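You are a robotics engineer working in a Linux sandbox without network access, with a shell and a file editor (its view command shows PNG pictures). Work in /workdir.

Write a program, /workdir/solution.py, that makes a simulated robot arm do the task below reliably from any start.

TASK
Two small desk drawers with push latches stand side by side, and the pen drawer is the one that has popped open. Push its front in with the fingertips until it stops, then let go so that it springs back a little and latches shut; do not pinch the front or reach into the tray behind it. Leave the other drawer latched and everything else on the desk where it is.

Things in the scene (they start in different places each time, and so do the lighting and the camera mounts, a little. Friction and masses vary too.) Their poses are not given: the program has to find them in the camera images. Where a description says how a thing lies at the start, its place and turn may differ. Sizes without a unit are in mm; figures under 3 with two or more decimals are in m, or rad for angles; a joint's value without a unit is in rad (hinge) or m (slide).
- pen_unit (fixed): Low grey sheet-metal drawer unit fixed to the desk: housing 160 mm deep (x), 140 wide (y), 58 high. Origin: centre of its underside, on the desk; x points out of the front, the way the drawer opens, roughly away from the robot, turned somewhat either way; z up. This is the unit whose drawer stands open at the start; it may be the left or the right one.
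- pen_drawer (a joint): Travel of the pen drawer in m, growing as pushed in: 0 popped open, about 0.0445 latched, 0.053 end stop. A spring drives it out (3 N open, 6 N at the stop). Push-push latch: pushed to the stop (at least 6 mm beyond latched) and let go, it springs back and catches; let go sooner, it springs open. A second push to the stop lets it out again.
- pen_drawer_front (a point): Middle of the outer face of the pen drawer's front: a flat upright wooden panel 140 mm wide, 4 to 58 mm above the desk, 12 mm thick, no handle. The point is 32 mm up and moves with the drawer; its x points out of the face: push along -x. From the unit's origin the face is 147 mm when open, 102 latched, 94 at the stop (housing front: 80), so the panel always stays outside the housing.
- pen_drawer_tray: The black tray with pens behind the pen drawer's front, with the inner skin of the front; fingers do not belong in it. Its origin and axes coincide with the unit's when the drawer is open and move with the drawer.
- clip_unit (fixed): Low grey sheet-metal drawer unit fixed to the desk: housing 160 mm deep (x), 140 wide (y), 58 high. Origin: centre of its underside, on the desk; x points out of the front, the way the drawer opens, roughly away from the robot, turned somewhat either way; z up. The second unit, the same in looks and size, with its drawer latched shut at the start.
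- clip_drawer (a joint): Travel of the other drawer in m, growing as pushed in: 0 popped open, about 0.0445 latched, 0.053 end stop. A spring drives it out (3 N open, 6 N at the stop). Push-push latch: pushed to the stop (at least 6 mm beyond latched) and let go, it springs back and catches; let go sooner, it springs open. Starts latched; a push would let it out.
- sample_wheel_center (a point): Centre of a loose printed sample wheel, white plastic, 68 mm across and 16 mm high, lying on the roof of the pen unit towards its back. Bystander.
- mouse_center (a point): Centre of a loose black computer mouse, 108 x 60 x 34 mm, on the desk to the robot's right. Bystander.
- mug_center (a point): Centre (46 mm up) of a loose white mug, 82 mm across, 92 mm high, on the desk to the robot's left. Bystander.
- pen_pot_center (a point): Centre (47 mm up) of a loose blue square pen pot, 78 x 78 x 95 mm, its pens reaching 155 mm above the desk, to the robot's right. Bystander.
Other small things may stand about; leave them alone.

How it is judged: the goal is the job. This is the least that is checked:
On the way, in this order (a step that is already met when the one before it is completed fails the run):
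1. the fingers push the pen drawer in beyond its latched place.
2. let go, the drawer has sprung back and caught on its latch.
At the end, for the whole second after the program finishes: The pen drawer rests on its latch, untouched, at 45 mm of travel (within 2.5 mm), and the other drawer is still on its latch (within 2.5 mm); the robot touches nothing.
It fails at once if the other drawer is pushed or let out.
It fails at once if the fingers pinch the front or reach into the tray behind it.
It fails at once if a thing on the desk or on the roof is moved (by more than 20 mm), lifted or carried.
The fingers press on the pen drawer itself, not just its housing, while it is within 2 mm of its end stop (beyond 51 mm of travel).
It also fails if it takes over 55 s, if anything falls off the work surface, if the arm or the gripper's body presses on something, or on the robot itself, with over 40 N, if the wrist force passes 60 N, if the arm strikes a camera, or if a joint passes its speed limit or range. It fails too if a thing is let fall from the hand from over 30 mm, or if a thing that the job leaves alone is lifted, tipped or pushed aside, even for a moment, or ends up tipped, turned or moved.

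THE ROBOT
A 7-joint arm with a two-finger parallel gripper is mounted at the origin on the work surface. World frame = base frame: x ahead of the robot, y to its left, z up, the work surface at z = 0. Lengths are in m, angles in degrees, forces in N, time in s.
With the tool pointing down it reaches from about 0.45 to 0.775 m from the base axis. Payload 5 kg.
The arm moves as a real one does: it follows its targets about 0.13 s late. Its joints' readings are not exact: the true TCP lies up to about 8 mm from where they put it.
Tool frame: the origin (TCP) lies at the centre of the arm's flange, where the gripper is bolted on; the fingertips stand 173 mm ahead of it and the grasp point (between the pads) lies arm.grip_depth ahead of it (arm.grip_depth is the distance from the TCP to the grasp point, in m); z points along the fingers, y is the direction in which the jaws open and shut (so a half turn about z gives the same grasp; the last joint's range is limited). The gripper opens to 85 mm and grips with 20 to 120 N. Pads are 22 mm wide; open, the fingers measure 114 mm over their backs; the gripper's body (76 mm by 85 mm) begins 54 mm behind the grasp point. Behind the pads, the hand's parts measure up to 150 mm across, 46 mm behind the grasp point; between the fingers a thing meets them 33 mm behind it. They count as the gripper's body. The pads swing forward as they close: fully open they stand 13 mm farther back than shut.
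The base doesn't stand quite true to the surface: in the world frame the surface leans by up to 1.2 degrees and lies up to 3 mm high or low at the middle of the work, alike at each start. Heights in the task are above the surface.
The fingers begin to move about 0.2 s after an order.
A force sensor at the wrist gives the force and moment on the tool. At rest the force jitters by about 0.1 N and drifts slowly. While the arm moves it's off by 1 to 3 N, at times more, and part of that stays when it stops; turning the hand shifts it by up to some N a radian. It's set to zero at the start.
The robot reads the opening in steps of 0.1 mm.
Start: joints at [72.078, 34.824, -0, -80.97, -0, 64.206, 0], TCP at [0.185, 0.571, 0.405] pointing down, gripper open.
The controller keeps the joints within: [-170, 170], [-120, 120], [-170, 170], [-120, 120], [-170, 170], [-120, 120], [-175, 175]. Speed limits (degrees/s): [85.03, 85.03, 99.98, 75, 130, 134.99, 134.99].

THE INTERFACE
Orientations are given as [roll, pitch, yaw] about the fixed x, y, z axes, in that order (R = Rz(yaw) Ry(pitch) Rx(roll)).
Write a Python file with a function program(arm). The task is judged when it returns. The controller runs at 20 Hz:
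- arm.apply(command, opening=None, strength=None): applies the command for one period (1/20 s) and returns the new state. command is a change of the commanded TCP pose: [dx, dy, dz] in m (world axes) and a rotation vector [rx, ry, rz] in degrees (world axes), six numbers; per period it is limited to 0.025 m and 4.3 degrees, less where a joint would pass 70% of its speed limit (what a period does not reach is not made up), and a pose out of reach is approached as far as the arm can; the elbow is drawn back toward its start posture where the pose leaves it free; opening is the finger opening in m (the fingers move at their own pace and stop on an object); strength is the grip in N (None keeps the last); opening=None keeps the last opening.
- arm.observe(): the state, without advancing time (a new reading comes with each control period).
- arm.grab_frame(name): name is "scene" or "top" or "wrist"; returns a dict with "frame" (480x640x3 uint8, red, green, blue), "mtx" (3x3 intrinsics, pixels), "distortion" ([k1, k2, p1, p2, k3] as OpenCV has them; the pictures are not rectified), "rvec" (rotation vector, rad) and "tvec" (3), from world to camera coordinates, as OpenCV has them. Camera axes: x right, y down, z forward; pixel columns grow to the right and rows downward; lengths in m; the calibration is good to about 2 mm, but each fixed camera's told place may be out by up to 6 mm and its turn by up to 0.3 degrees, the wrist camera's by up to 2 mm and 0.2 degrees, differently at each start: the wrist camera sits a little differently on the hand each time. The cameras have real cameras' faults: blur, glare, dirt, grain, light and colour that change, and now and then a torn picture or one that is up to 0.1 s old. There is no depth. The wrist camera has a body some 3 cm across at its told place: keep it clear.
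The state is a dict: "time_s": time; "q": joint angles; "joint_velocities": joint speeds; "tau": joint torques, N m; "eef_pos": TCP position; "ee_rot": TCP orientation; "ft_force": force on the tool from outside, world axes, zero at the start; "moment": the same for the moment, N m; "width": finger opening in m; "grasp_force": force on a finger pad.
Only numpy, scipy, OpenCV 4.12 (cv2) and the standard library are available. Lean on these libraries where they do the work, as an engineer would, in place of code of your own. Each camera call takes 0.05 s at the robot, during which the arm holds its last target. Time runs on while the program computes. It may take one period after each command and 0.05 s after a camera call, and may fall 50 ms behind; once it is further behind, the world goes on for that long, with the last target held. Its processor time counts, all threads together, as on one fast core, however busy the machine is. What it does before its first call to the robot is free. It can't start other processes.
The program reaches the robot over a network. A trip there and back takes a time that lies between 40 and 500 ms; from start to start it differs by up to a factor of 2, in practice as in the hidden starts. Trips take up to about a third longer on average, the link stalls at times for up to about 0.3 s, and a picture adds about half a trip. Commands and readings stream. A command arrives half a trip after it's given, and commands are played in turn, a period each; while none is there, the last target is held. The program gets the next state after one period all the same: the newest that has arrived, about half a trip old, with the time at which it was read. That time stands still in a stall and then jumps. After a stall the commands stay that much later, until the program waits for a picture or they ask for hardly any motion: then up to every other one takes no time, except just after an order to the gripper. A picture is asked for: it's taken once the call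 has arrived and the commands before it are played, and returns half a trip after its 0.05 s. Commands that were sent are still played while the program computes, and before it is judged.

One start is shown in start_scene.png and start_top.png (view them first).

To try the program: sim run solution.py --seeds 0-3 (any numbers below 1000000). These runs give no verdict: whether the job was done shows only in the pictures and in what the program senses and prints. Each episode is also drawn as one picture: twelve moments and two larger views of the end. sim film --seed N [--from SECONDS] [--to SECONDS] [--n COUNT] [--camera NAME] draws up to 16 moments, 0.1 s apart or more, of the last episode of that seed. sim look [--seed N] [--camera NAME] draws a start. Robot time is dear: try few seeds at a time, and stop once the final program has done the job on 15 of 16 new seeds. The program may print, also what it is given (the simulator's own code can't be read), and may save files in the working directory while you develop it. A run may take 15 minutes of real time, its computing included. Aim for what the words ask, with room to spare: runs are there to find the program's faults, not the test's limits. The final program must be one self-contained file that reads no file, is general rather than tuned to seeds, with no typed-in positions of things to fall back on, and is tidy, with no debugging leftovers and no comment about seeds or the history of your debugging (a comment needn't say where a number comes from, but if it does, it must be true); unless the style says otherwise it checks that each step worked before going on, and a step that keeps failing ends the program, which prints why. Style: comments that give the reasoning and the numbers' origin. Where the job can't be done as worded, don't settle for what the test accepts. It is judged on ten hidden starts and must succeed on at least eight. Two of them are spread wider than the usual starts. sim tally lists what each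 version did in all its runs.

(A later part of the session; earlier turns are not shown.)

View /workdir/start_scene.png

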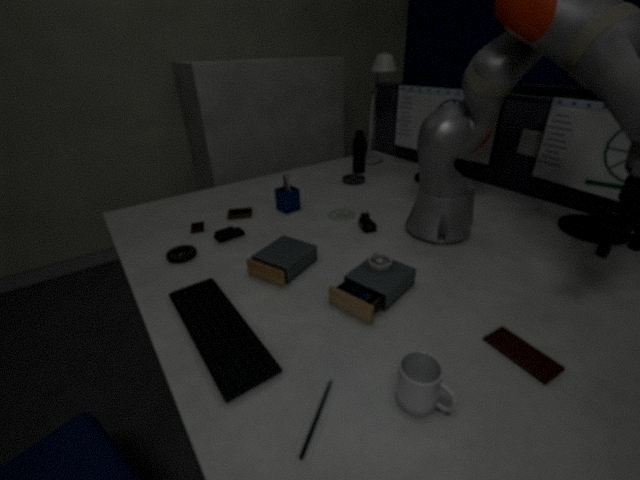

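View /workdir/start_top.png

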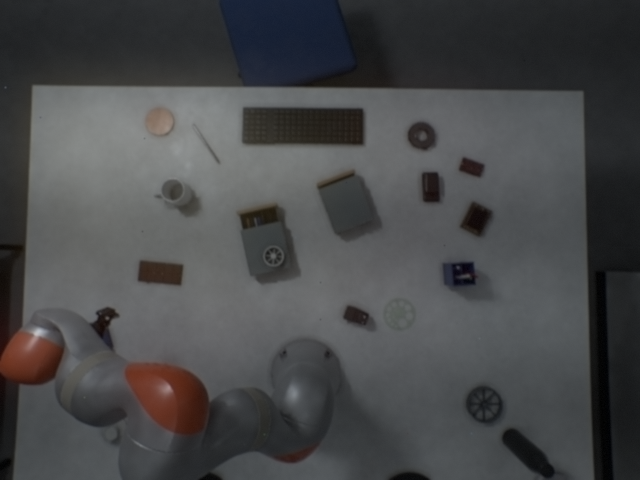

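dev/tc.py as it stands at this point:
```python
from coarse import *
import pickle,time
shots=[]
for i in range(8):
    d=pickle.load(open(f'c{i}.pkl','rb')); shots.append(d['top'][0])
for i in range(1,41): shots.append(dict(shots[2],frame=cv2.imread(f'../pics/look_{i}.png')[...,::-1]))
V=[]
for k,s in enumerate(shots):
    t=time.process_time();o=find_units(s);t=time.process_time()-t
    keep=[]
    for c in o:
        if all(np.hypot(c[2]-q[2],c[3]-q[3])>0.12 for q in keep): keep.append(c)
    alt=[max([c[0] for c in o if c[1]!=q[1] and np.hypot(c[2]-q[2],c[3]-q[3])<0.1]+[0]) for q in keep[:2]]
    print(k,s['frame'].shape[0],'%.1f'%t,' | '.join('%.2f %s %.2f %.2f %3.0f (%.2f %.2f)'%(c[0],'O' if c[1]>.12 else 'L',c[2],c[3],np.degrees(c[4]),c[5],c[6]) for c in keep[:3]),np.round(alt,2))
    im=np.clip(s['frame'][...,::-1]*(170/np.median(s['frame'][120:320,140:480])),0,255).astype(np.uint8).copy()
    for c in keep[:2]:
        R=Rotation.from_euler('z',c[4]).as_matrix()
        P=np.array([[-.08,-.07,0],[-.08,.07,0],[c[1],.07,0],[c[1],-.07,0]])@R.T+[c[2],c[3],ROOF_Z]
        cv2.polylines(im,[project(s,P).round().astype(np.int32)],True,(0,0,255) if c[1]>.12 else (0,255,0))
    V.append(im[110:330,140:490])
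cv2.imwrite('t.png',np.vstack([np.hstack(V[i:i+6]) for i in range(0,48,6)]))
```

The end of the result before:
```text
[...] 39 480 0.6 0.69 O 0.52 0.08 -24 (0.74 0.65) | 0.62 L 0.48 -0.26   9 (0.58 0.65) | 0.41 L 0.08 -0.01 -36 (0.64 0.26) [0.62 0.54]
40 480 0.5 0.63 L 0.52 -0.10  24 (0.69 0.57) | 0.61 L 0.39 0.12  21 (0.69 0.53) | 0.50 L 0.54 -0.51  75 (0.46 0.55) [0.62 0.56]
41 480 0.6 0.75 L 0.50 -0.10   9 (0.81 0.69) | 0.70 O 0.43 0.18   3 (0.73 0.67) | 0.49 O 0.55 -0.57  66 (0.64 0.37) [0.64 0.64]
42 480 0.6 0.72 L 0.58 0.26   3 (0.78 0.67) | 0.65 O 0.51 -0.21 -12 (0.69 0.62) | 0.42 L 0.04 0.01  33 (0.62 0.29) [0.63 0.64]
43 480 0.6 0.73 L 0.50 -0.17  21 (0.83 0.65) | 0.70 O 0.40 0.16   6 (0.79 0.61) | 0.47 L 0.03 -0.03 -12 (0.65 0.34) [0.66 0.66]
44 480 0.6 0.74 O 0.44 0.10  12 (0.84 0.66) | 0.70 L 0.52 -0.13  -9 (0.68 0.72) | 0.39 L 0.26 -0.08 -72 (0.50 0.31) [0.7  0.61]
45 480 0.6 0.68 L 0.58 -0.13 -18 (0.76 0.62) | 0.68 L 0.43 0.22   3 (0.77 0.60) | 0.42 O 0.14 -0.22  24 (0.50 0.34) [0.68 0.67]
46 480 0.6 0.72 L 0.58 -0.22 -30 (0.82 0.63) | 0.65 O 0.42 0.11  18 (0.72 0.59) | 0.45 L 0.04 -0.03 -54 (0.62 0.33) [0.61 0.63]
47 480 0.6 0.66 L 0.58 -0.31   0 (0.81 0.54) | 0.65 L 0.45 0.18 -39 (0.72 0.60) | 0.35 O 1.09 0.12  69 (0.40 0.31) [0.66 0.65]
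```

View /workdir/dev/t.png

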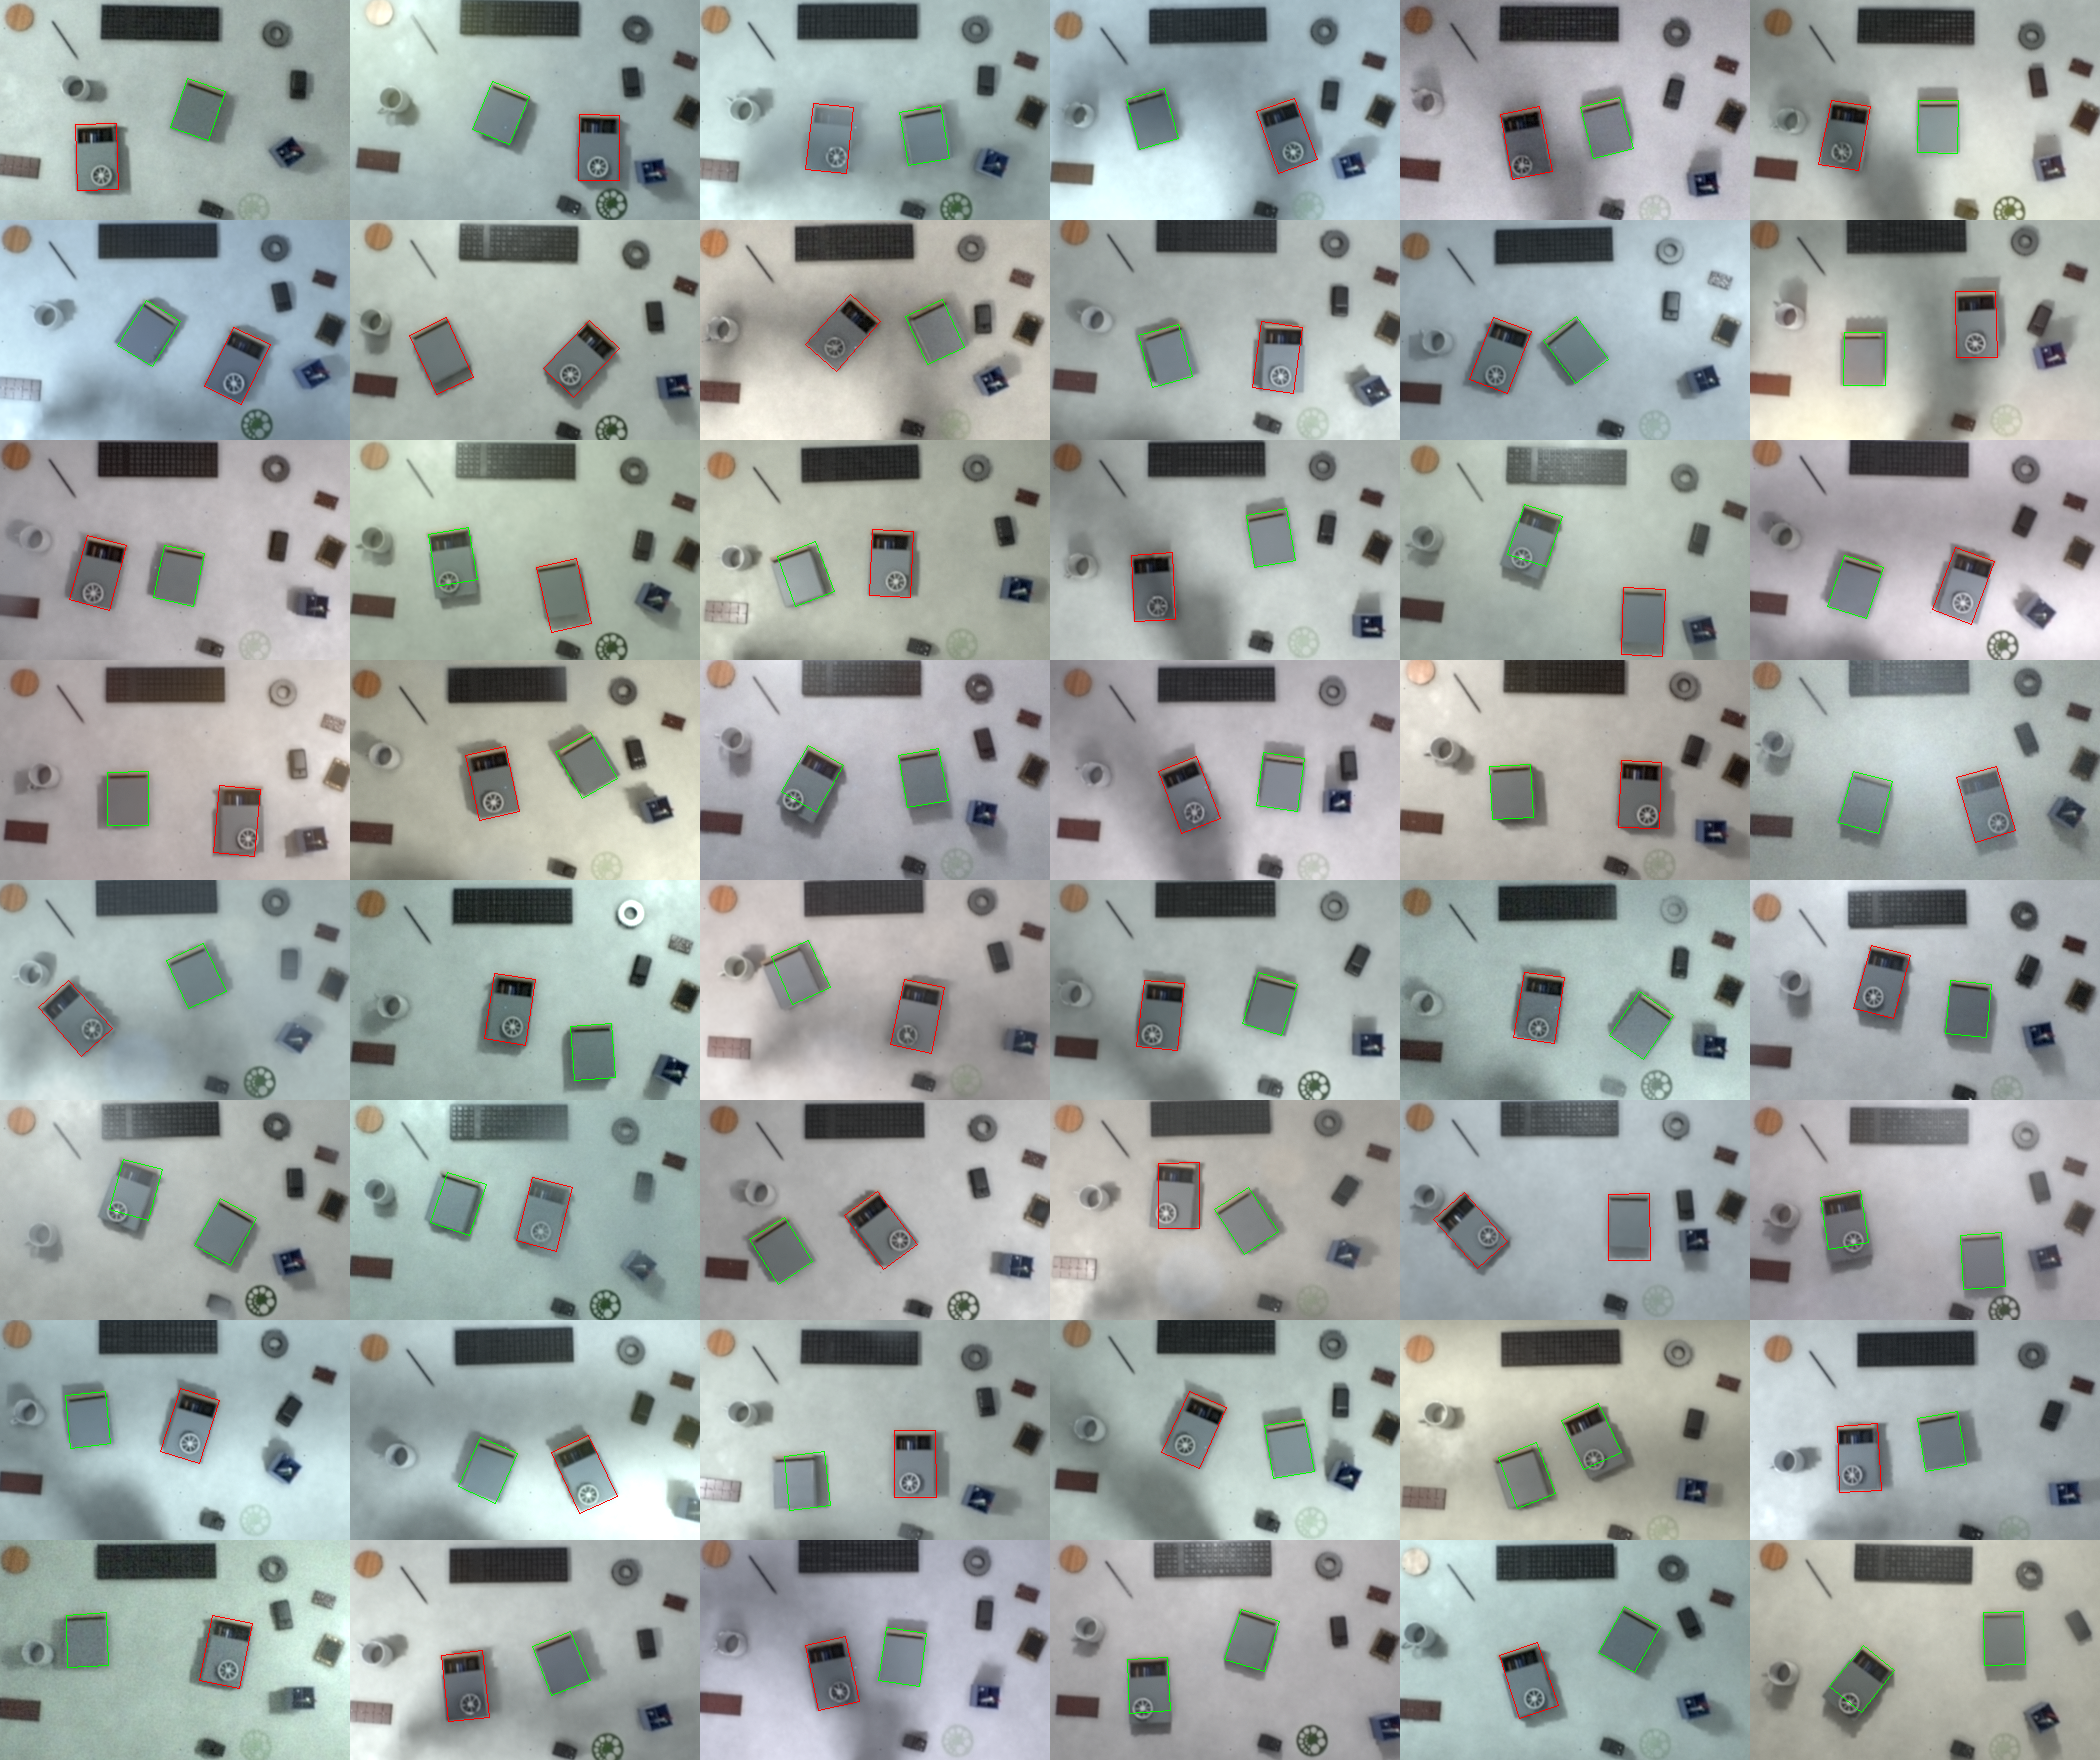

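```bash
cd /workdir; cat > dev/a.py <<'E'
"""Shut the popped-open pen drawer on its push latch.

The top camera finds the wooden drawer fronts. The wrist camera then measures
the likelier one from straight above and confirms that it is the open one. The
shut fingertips push it in until the wrist force shows the end stop and back
off gently, and the wrist camera checks that the latch has caught.

Lengths are in m, forces in N, times in s and angles in rad unless noted.
A front's frame has its origin at the middle of the top edge of its outer face,
x out of the face and z up.
"""
from collections import namedtuple

import cv2
import numpy as np
from scipy.ndimage import gaussian_filter1d
from scipy.spatial.transform import Rotation

# Sizes from the task description.
HALF_WIDTH = 0.070          # of the housing and of the front
HOUSING_DEPTH = 0.160
ROOF_Z = 0.058              # the roof and the front's top edge are level
PANEL = 0.012               # thickness of the front
OUT_OPEN = 0.067            # face ahead of the housing when open: 147 - 80 mm
TRAVEL_LATCHED = 0.0445
TRAVEL_STOP = 0.053
OUT_LATCHED = OUT_OPEN - TRAVEL_LATCHED
# The fingertips' pushing edge in the tool frame: half a 22 mm pad to the side
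# that faces the drawer, 173 mm ahead of the flange.
TIP = np.array([-0.011, 0.0, 0.173])
PERIOD = 0.05

# The fingers lean just enough for their tips to touch first. More lean would
# swing the hand out over whatever stands in front of the drawer.
LEAN = np.radians(6)
# Fingertip height while travelling: 35 mm over the tallest thing (pens, 155 mm).
TRAVEL_Z = 0.190

Front = namedtuple("Front", "pos yaw out", defaults=[None])


class Failure(Exception):
    """A step did not work and the program cannot safely go on."""


def axes(yaw):
    return Rotation.from_euler("z", yaw).as_matrix()


# ------------------------------------------------------------------- vision

def photograph(arm, camera):
    """The median of three frames, which drops a torn one and lessens grain."""
    shots = [arm.grab_frame(camera) for _ in range(3)]
    frame = np.median([shot["frame"] for shot in shots], axis=0)
    return dict(shots[-1], frame=frame.astype(np.float32))


def plan_view(shot, origin, yaw, cell, half):
    """Brightness and woodiness maps of the level plane through origin.

    Rows run along the turned x axis and columns along y; origin is at index
    (half, half). Dividing by the median, which is mostly desk, takes out the
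    light's strength and colour; wood is then what is redder than it is blue.
    """
    turn = axes(yaw)
    corner = origin - turn @ [half * cell, half * cell, 0]
    to_camera = cv2.Rodrigues(shot["rvec"])[0]
    cell_to_ray = np.column_stack([to_camera @ turn[:, 1] * cell,
                                   to_camera @ turn[:, 0] * cell,
                                   to_camera @ corner + shot["tvec"]])
    maps = cv2.initUndistortRectifyMap(
        shot["mtx"], shot["distortion"], np.linalg.inv(cell_to_ray), np.eye(3),
        (2 * half + 1, 2 * half + 1), cv2.CV_32FC1)
    view = cv2.remap(shot["frame"], *maps, cv2.INTER_LINEAR,
                     borderMode=cv2.BORDER_REPLICATE)
    view /= np.maximum(np.median(view[::4, ::4], axis=(0, 1)), 1)
    return view.mean(axis=2), view[..., 0] - view[..., 2]


def high_pass(image):
    """Keep edges and strips; drop shadows and glare wider than a few cells."""
    return image - cv2.GaussianBlur(image, (0, 0), 4)


def find_fronts(shot):
    """Rough poses of drawer fronts in the top picture, likeliest open one first."""
    cell, half = 0.003, 170                  # about a pixel; a square of 1 m
    centre = np.array([0.6, 0.0, ROOF_Z])    # middle of the reach, straight ahead
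    behind, ahead, side = 56, 8, 30          # the template's extent in cells
    x, y = np.meshgrid(np.arange(-behind, ahead + 1) * cell,
                       np.arange(-side, side + 1) * cell, indexing="ij")

    def strip(back, front):
        inside = np.minimum(np.minimum(x - back, front - x), HALF_WIDTH - abs(y))
        return np.clip(inside / (2 * cell) + 0.5, 0, 1).astype(np.float32)

    # What both units share: a strip of wood, a dark gap, a body darker than the desk.
    wood_model = high_pass(strip(-PANEL, 0))
    grey_model = high_pass(-strip(-1, -PANEL) - strip(-OUT_LATCHED, -PANEL))
    # Bare roof on a latched unit; tray, pens and roof edge on an open one.
    telltale = (x < -0.035) & (x > -0.165) & (abs(y) < 0.045)

    matches = []
    for yaw in np.radians(np.arange(-75, 76, 3)):
        grey, wood = plan_view(shot, centre, yaw, cell, half)
        fits = [cv2.matchTemplate(high_pass(image), model, cv2.TM_CCOEFF_NORMED)
                for image, model in ((grey, grey_model), (wood, wood_model))]
        score = np.sqrt(np.maximum(fits[0], 0) * np.maximum(fits[1], 0))
        for _ in range(2):                   # both units may have this turn
            _, best, _, (col, row) = cv2.minMaxLoc(score)
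            offset = np.array([row + behind - half, col + side - half, 0]) * cell
            patch = grey[row:row + x.shape[0], col:col + x.shape[1]]
            matches.append((best, patch[telltale].std(),
                            Front(centre + axes(yaw) @ offset, yaw)))
            cv2.circle(score, (col, row), side, 0, -1)

    distinct = []
    for match in sorted(matches, key=lambda m: -m[0]):
        if all(np.linalg.norm(match[2].pos - other[2].pos) > 0.1 for other in distinct):
            distinct.append(match)
    find_fronts.dbg = distinct #DBG
    units = sorted(distinct[:2], key=lambda m: -m[1])
    # The runner-up comes last, in case clutter has outscored a unit.
    return [match[2] for match in units + distinct[2:3]]

E
cat > dev/m.py <<'E'

# ------------------------------------------------------------------- motion

def pose_of(state):
    return (np.array(state["eef_pos"]),
            Rotation.from_euler("xyz", state["ee_rot"], degrees=True))


def hand_turn(yaw):
    """Fingers down, tips leaning toward the drawer, camera on the outer side."""
    return Rotation.from_euler("xyz", [np.pi, LEAN, yaw])


def hold(arm, seconds):
    """Stand still and return the states read meanwhile."""
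    return [arm.apply(np.zeros(6)) for _ in range(round(seconds / PERIOD))]


def settle(arm):
    """Wait until all commands are carried out, whatever the link's delay."""
    arm.grab_frame("wrist")      # returns only once the queue has been played
    return hold(arm, 0.3)[-1]    # over twice the arm's lag of 0.13 s


def eased(duration):
    """Shares of a move, 0 to 1, per period; the peak rate is 1 / duration."""
    steps = max(8, int(np.ceil(duration * np.pi / 2 / PERIOD)))
    return (1 - np.cos(np.linspace(0, np.pi, steps + 1))) / 2


def move(arm, goal, turn, speed=0.4):
    """Take the TCP to a pose through free space and check that it got there.

    Radius and bearing are interpolated, so a long move arcs around the base
    instead of cutting inside the arm's reach.
    """
    spin = np.radians(45)        # under the controller's cap, 70% of 75 degrees/s
    pos, rot = pose_of(arm.observe())
    for _ in range(3):
        start, end = (np.array([np.hypot(p[0], p[1]), np.arctan2(p[1], p[0]), p[2]])
                      for p in (pos, goal))
        twist = (turn * rot.inv()).as_rotvec()
        shares = eased(max(np.linalg.norm(goal - pos) / speed,
                           abs(end[1] - start[1]) / spin, np.linalg.norm(twist) / spin))
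        radius, bearing, z = (start + np.outer(shares, end - start)).T
        path = np.column_stack([radius * np.cos(bearing), radius * np.sin(bearing), z])
        for step, share in zip(np.diff(path, axis=0), np.diff(shares)):
            arm.apply(np.r_[step, np.degrees(twist) * share])
        pos, rot = pose_of(settle(arm))
        miss = np.linalg.norm(goal - pos)
        print('move', arm.observe()['time_s'], (pos-goal)*1000, np.degrees((turn * rot.inv()).magnitude())) #DBG
        if miss < 0.002 and (turn * rot.inv()).magnitude() < np.radians(0.5):
            return
    raise Failure(f"the arm does not reach its goal ({miss * 1000:.0f} mm off)")


def camera_offset(arm):
    """The wrist camera's place in the tool frame. The arm must be at rest."""
    shot = arm.grab_frame("wrist")
    pos, rot = pose_of(arm.observe())
    return rot.inv().apply(-cv2.Rodrigues(shot["rvec"])[0].T @ shot["tvec"] - pos)


def hover(arm, front, camera):
    """Put the wrist camera straight over a front, where no side wall shows."""
    turn = hand_turn(front.yaw)
    goal = front.pos - axes(front.yaw)[:, 0] * PANEL / 2 - turn.apply(camera)
    goal[2] = TRAVEL_Z - turn.apply(TIP)[2]
    goal[:2] *= max(1, MIN_RADIUS / np.linalg.norm(goal[:2]))
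    move(arm, goal, turn)

E
sed -i 's/^TRAVEL_Z = 0.190/&\n# At that height the elbow stays inside its range down to this radius.\nMIN_RADIUS = 0.41/' dev/a.py
cat > dev/tc.py <<'E'
from a import *
import pickle,time
shots=[]
for i in range(8):
    d=pickle.load(open(f'c{i}.pkl','rb')); shots.append(d['top'][0])
for i in range(1,41): shots.append(dict(shots[2],frame=cv2.imread(f'../pics/look_{i}.png')[...,::-1]))
V=[]
for k,s in enumerate(shots):
    s['frame']=s['frame'].astype(np.float32)
    t=time.process_time();o=find_fronts(s);t=time.process_time()-t
    print(k,'%.1f'%t,' | '.join('%.2f %.3f %.2f %.2f %3.0f'%(c[0],c[1],*c[2].pos[:2],np.degrees(c[2].yaw)) for c in find_fronts.dbg[:3]))
    im=np.clip(s['frame'][...,::-1]*(170/np.median(s['frame'][120:320,140:480])),0,255).astype(np.uint8).copy()
    for c,col in zip(o,[(0,0,255),(0,255,0)]):
        P=np.array([[-.18,-.07,0],[-.18,.07,0],[0,.07,0],[0,-.07,0]])@axes(c.yaw).T+c.pos
        cv2.polylines(im,[cv2.projectPoints(P,s['rvec'],s['tvec'],s['mtx'],s['distortion'])[0].round().astype(np.int32)],True,col)
    V.append(im[110:330,140:490])
cv2.imwrite('t.png',np.vstack([np.hstack(V[i:i+6]) for i in range(0,48,6)]))
E
cat dev/a.py dev/m.py > cap1.py; cat >> cap1.py <<'E'
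import pickle
def program(arm):
    cam=camera_offset(arm)
    top=photograph(arm,'top'); fr=find_fronts(top)
    arm.apply(np.zeros(6),opening=0.0,strength=40)
    for k,f in enumerate(fr[:2]):
        hover(arm,f,cam)
        s=photograph(arm,'wrist'); n='dev/w_%d_%d_%d.pkl'%(k,f.pos[0]*1e4,f.pos[1]*1e4)
        pickle.dump((s,tuple(f)),open(n,'wb')); print(n,arm.observe()['q'].round(),arm.observe()['width'],arm.observe()['ft_force'])
E
(cd dev; python3 tc.py); sim run cap1.py --seeds 0,7,108,116,126,122
```

View /workdir/dev/t.png

```text
0 0.5 0.69 0.010 0.65 -0.14 -18 | 0.56 0.023 0.80 0.33 -54 | 0.48 0.226 0.50 0.23   3
1 0.5 0.70 0.018 0.61 0.04 -21 | 0.59 0.036 0.79 0.32 -54 | 0.54 0.180 0.52 -0.27  -3
2 0.5 0.69 0.028 0.55 -0.19   9 | 0.59 0.025 0.81 0.34 -54 | 0.38 0.057 0.57 0.10  -6
3 0.5 0.72 0.049 0.61 0.26  15 | 0.58 0.046 0.80 0.35 -54 | 0.54 0.174 0.57 -0.21  18
4 0.5 0.65 0.019 0.58 -0.13  15 | 0.53 0.161 0.55 0.14   9 | 0.47 0.038 0.79 0.32 -54
5 0.5 0.68 0.016 0.59 -0.07   0 | 0.51 0.163 0.57 0.24  -9 | 0.48 0.038 0.79 0.32 -54
6 0.5 0.69 0.013 0.61 0.01 -36 | 0.58 0.028 0.80 0.34 -54 | 0.54 0.165 0.52 -0.30 -27
7 0.5 0.65 0.009 0.56 0.32  30 | 0.51 0.174 0.54 -0.29 -42 | 0.47 0.018 0.79 0.32 -54
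8 0.5 0.58 0.029 0.63 -0.23  27 | 0.44 0.180 0.63 -0.01 -42 | 0.22 0.064 0.33 0.45  -6
9 0.5 0.62 0.008 0.56 0.16  18 | 0.51 0.016 0.83 0.30 -54 | 0.46 0.228 0.57 -0.24  -3
10 0.5 0.68 0.023 0.56 0.01  39 | 0.61 0.015 0.79 0.34 -54 | 0.54 0.160 0.58 0.18 -21
11 0.5 0.60 0.017 0.55 0.18   0 | 0.46 0.238 0.68 -0.22   3 | 0.30 0.072 0.81 0.33 -57
12 0.5 0.65 0.010 0.56 -0.08 -12 | 0.50 0.182 0.59 0.19 -12 | 0.42 0.014 0.81 0.33 -54
13 0.5 0.64 0.013 0.51 -0.15   9 | 0.54 0.145 0.63 0.22   9 | 0.29 0.025 0.80 0.30 -60
14 0.5 0.53 0.028 0.56 0.24  18 | 0.46 0.225 0.62 -0.10  -3 | 0.26 0.313 0.99 0.15   3
15 0.5 0.69 0.006 0.68 -0.18   9 | 0.50 0.164 0.54 0.21   3 | 0.50 0.030 0.81 0.33 -54
16 0.5 0.70 0.022 0.42 -0.27  -3 | 0.52 0.138 0.69 0.07 -18 | 0.41 0.017 0.79 0.30 -57
17 0.5 0.64 0.021 0.51 0.16 -18 | 0.47 0.030 0.82 0.32 -57 | 0.43 0.220 0.54 -0.21 -18
18 0.5 0.62 0.008 0.55 0.12   0 | 0.39 0.138 0.49 -0.26   0 | 0.30 0.013 0.79 0.30 -57
19 0.5 0.52 0.008 0.65 -0.21  30 | 0.43 0.204 0.62 0.09  12 | 0.22 0.079 0.33 0.45  -6
20 0.5 0.70 0.023 0.61 -0.19   9 | 0.49 0.152 0.61 0.13 -30 | 0.47 0.028 0.82 0.31 -57
21 0.5 0.67 0.006 0.60 -0.25  -9 | 0.48 0.225 0.58 0.12  24 | 0.43 0.025 0.78 0.29 -57
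22 0.5 0.60 0.021 0.57 0.18   3 | 0.47 0.172 0.58 -0.27  -3 | 0.24 0.031 0.83 0.32 -54
23 0.5 0.59 0.084 0.55 -0.22  15 | 0.57 0.052 0.53 0.14 -18 | 0.34 0.024 0.82 0.32 -54
24 0.5 0.73 0.012 0.68 -0.07  24 | 0.53 0.129 0.54 0.38  42 | 0.51 0.019 0.82 0.34 -51
25 0.5 0.62 0.022 0.43 -0.26   3 | 0.59 0.019 0.79 0.31 -54 | 0.48 0.191 0.60 -0.00  -6
26 0.5 0.53 0.027 0.68 0.29  24 | 0.47 0.156 0.57 -0.21 -12 | 0.25 0.054 0.35 0.43  -3
27 0.5 0.64 0.015 0.59 -0.21 -15 | 0.57 0.018 0.80 0.30 -54 | 0.53 0.164 0.58 0.16  -9
28 0.5 0.69 0.024 0.50 -0.32 -36 | 0.55 0.023 0.79 0.33 -54 | 0.52 0.172 0.60 0.06  -9
29 0.5 0.71 0.014 0.58 -0.20  -9 | 0.51 0.161 0.70 0.08 -15 | 0.50 0.019 0.78 0.33 -54
30 0.5 0.66 0.011 0.56 -0.26 -30 | 0.44 0.106 0.71 0.07 -21 | 0.35 0.024 0.80 0.31 -54
31 0.5 0.63 0.024 0.67 0.18 -21 | 0.54 0.025 0.80 0.32 -54 | 0.41 0.100 0.65 -0.14 -18
32 0.5 0.65 0.011 0.50 0.32  33 | 0.49 0.190 0.58 0.01  39 | 0.35 0.018 0.80 0.30 -54
33 0.5 0.63 0.012 0.59 -0.06  33 | 0.42 0.178 0.72 0.12  -6 | 0.24 0.222 0.62 -0.42  57
34 0.5 0.74 0.022 0.61 -0.23  -3 | 0.59 0.016 0.82 0.32 -54 | 0.48 0.176 0.57 0.39  45
35 0.5 0.77 0.020 0.47 -0.23   3 | 0.54 0.127 0.61 0.25   9 | 0.43 0.020 0.79 0.32 -54
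36 0.5 0.69 0.022 0.68 0.26   6 | 0.46 0.239 0.67 -0.12 -18 | 0.37 0.331 0.65 -0.40  60
37 0.5 0.68 0.035 0.50 0.05 -21 | 0.57 0.054 0.78 0.30 -54 | 0.53 0.267 0.50 -0.19  24
38 0.5 0.60 0.027 0.47 0.23   3 | 0.52 0.027 0.79 0.32 -54 | 0.48 0.218 0.55 -0.18   0
39 0.5 0.67 0.006 0.57 -0.24   9 | 0.55 0.031 0.83 0.30 -54 | 0.50 0.226 0.66 0.02 -24
40 0.5 0.52 0.024 0.48 0.18  18 | 0.42 0.179 0.62 -0.06  27 | 0.26 0.033 0.39 0.04 -72
41 0.5 0.70 0.010 0.61 -0.08  12 | 0.57 0.020 0.78 0.29 -54 | 0.49 0.207 0.57 0.19   3
42 0.5 0.68 0.015 0.68 0.26   3 | 0.53 0.171 0.66 -0.24 -12 | 0.28 0.256 0.27 -0.15 -24
43 0.5 0.70 0.017 0.59 -0.13  21 | 0.55 0.028 0.78 0.32 -54 | 0.46 0.134 0.54 0.17   3
44 0.5 0.78 0.026 0.62 -0.15  -6 | 0.55 0.015 0.82 0.33 -54 | 0.50 0.157 0.58 0.13   9
45 0.5 0.64 0.023 0.68 -0.16 -18 | 0.51 0.147 0.53 0.22   3 | 0.36 0.022 0.80 0.30 -54
46 0.5 0.69 0.008 0.67 -0.27 -30 | 0.58 0.037 0.80 0.34 -54 | 0.48 0.203 0.56 0.15  15
47 0.5 0.65 0.020 0.68 -0.31   0 | 0.48 0.133 0.53 0.12 -39 | 0.21 0.030 0.40 0.13  57
seed 0: stopped at 12.39 s: the program stopped with an error, or used up its computing time (12.39 s, 0.45 s of it while the program computed)
  peaks (forces smoothed over 0.04 s; joint_speed as a share of its limit): {'wrist_N': 2.54, 'joint_speed': 0.7}
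  printed:
    Traceback (most recent call last):
      File "/workdir/cap1.py", line 206, in program
        hover(arm,f,cam)
        ~~~~~^^^^^^^^^^^
      File "/workdir/cap1.py", line 198, in hover
        move(arm, goal, turn)
        ~~~~^^^^^^^^^^^^^^^^^
      File "/workdir/cap1.py", line 182, in move
        raise Failure(f"the arm does not reach its goal ({miss * 1000:.0f} mm off)")
    program.Failure: the arm does not reach its goal (58 mm off)
    move 5.75 [ 0.03301896  0.02603217 -0.00037676] 0.0030919682493913635
    dev/w_0_5545_-1924.pkl [-10.  30. -14. -97.   5.  59. -34.] 0.0 [ 0.6476629  -0.55472787 -0.28776692]
    move 10.0583 [ -20.57786417 -112.76427839   -0.14479202] 9.308173517120979
    move 11.2167 [-49.2531479  -29.33716443  -7.06778894] 1.9286146649546625
    move 12.3 [-50.52238245 -26.77276263  -7.61255131] 1.7691659681533076
seed 7: ran (12.84 s, 0.46 s of it while the program computed)
  peaks (forces smoothed over 0.04 s; joint_speed as a share of its limit): {'wrist_N': 0.86, 'joint_speed': 0.38}
  printed:
    move 6.325 [ 0.00843339  0.035161   -0.01095044] 0.004905316275284361
    dev/w_0_5406_-2856.pkl [-14.  34. -15. -92.  11.  62.   9.] 0.0 [-0.13593222 -0.36166122  0.28799449]
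    move 10.4917 [ 0.01159781 -0.03918325 -0.00395952] 0.004729153875487946
    dev/w_1_5554_3172.pkl [ 26.  36.   7. -87.  -4.  63.   5.] 0.0 [ 0.05071251 -0.18254017 -0.3223727 ]
seed 108: ran (10.02 s, 0.48 s of it while the program computed)
  peaks (forces smoothed over 0.04 s; joint_speed as a share of its limit): {'wrist_N': 1.61, 'joint_speed': 0.45}
  printed:
    move 5.0167 [-0.00037179  0.01632781  0.02675348] 0.003145695435220317
    dev/w_0_6970_851.pkl [ 16.  45. -11. -71.  11.  70.  22.] 0.0 [ 0.54637495 -0.33977941 -0.2571868 ]
    move 8.0 [ 0.0430004   0.01690245 -0.00088429] 0.0017226486732868159
    dev/w_1_4379_-2580.pkl [ -25.   21.   -9. -111.    0.   53.  -34.] 0.0 [ 0.47533348 -0.55268351 -0.44508133]
seed 116: ran (9.87 s, 0.47 s of it while the program computed)
  peaks (forces smoothed over 0.04 s; joint_speed as a share of its limit): {'wrist_N': 4.22, 'joint_speed': 0.41}
  printed:
    move 3.85 [-0.03616985  0.05820411 -0.00806414] 0.005205269301485827
    dev/w_0_5267_3861.pkl [ 42.  37.  -7. -85.   4.  64.  -8.] 0.0 [ 0.48686807 -0.12648079  0.1356964 ]
    move 7.5167 [ 0.00310358  0.06665619 -0.00105274] 0.005456690378856619
    dev/w_1_6591_-704.pkl [ -1.  38. -10. -83.   4.  65. -32.] 0.0 [ 0.03197891 -0.22552028  0.17335114]
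seed 126: stopped at 12.67 s: the program stopped with an error, or used up its computing time (12.67 s, 0.45 s of it while the program computed)
  peaks (forces smoothed over 0.04 s; joint_speed as a share of its limit): {'wrist_N': 3.35, 'joint_speed': 0.7}
  printed:
    Traceback (most recent call last):
      File "/workdir/cap1.py", line 206, in program
        hover(arm,f,cam)
        ~~~~~^^^^^^^^^^^
      File "/workdir/cap1.py", line 198, in hover
        move(arm, goal, turn)
        ~~~~^^^^^^^^^^^^^^^^^
      File "/workdir/cap1.py", line 182, in move
        raise Failure(f"the arm does not reach its goal ({miss * 1000:.0f} mm off)")
    program.Failure: the arm does not reach its goal (55 mm off)
    move 5.7833 [ 0.03017636  0.04505523 -0.01243274] 0.005451052977002657
    dev/w_0_5850_-2275.pkl [-12.  34. -14. -90.   7.  62. -24.] 0.0 [-0.03476681 -0.22444676 -0.09540059]
    move 10.2833 [ -17.06853851 -111.79033687   -0.61145858] 7.371986720771567
    move 11.5167 [-46.57170234 -29.06800875  -6.74153042] 1.7360422754667335
    move 12.5667 [-48.10927944 -25.26230152  -7.26959114] 1.7322729043622491
seed 122: ran (11.32 s, 0.42 s of it while the program computed)
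  peaks (forces smoothed over 0.04 s; joint_speed as a share of its limit): {'wrist_N': 3.51, 'joint_speed': 0.39}
  printed:
    move 5.725 [ 0.00338534  0.04686842 -0.00999305] 0.006141290769439544
    dev/w_0_6940_860.pkl [ 17.  45. -10. -71.  11.  70.  26.] 0.0 [ 0.37714092  0.07126617 -0.04509314]
    move 8.8583 [ 0.02314507  0.04124535 -0.00438632] 0.0014241092700453758
    dev/w_1_5264_-2455.pkl [-15.  29. -10. -98.   7.  59.   5.] 0.0 [-0.07160663 -0.21312378 -0.08065392]
seed 0 drawn, picture: /workdir/pics/film_14_0.png
seed 7 drawn, picture: /workdir/pics/film_14_7.png
seed 108 drawn, picture: /workdir/pics/film_14_108.png
seed 116 drawn, picture: /workdir/pics/film_14_116.png
seed 122 drawn, picture: /workdir/pics/film_14_122.png
seed 126 drawn, picture: /workdir/pics/film_14_126.png
6 run
```

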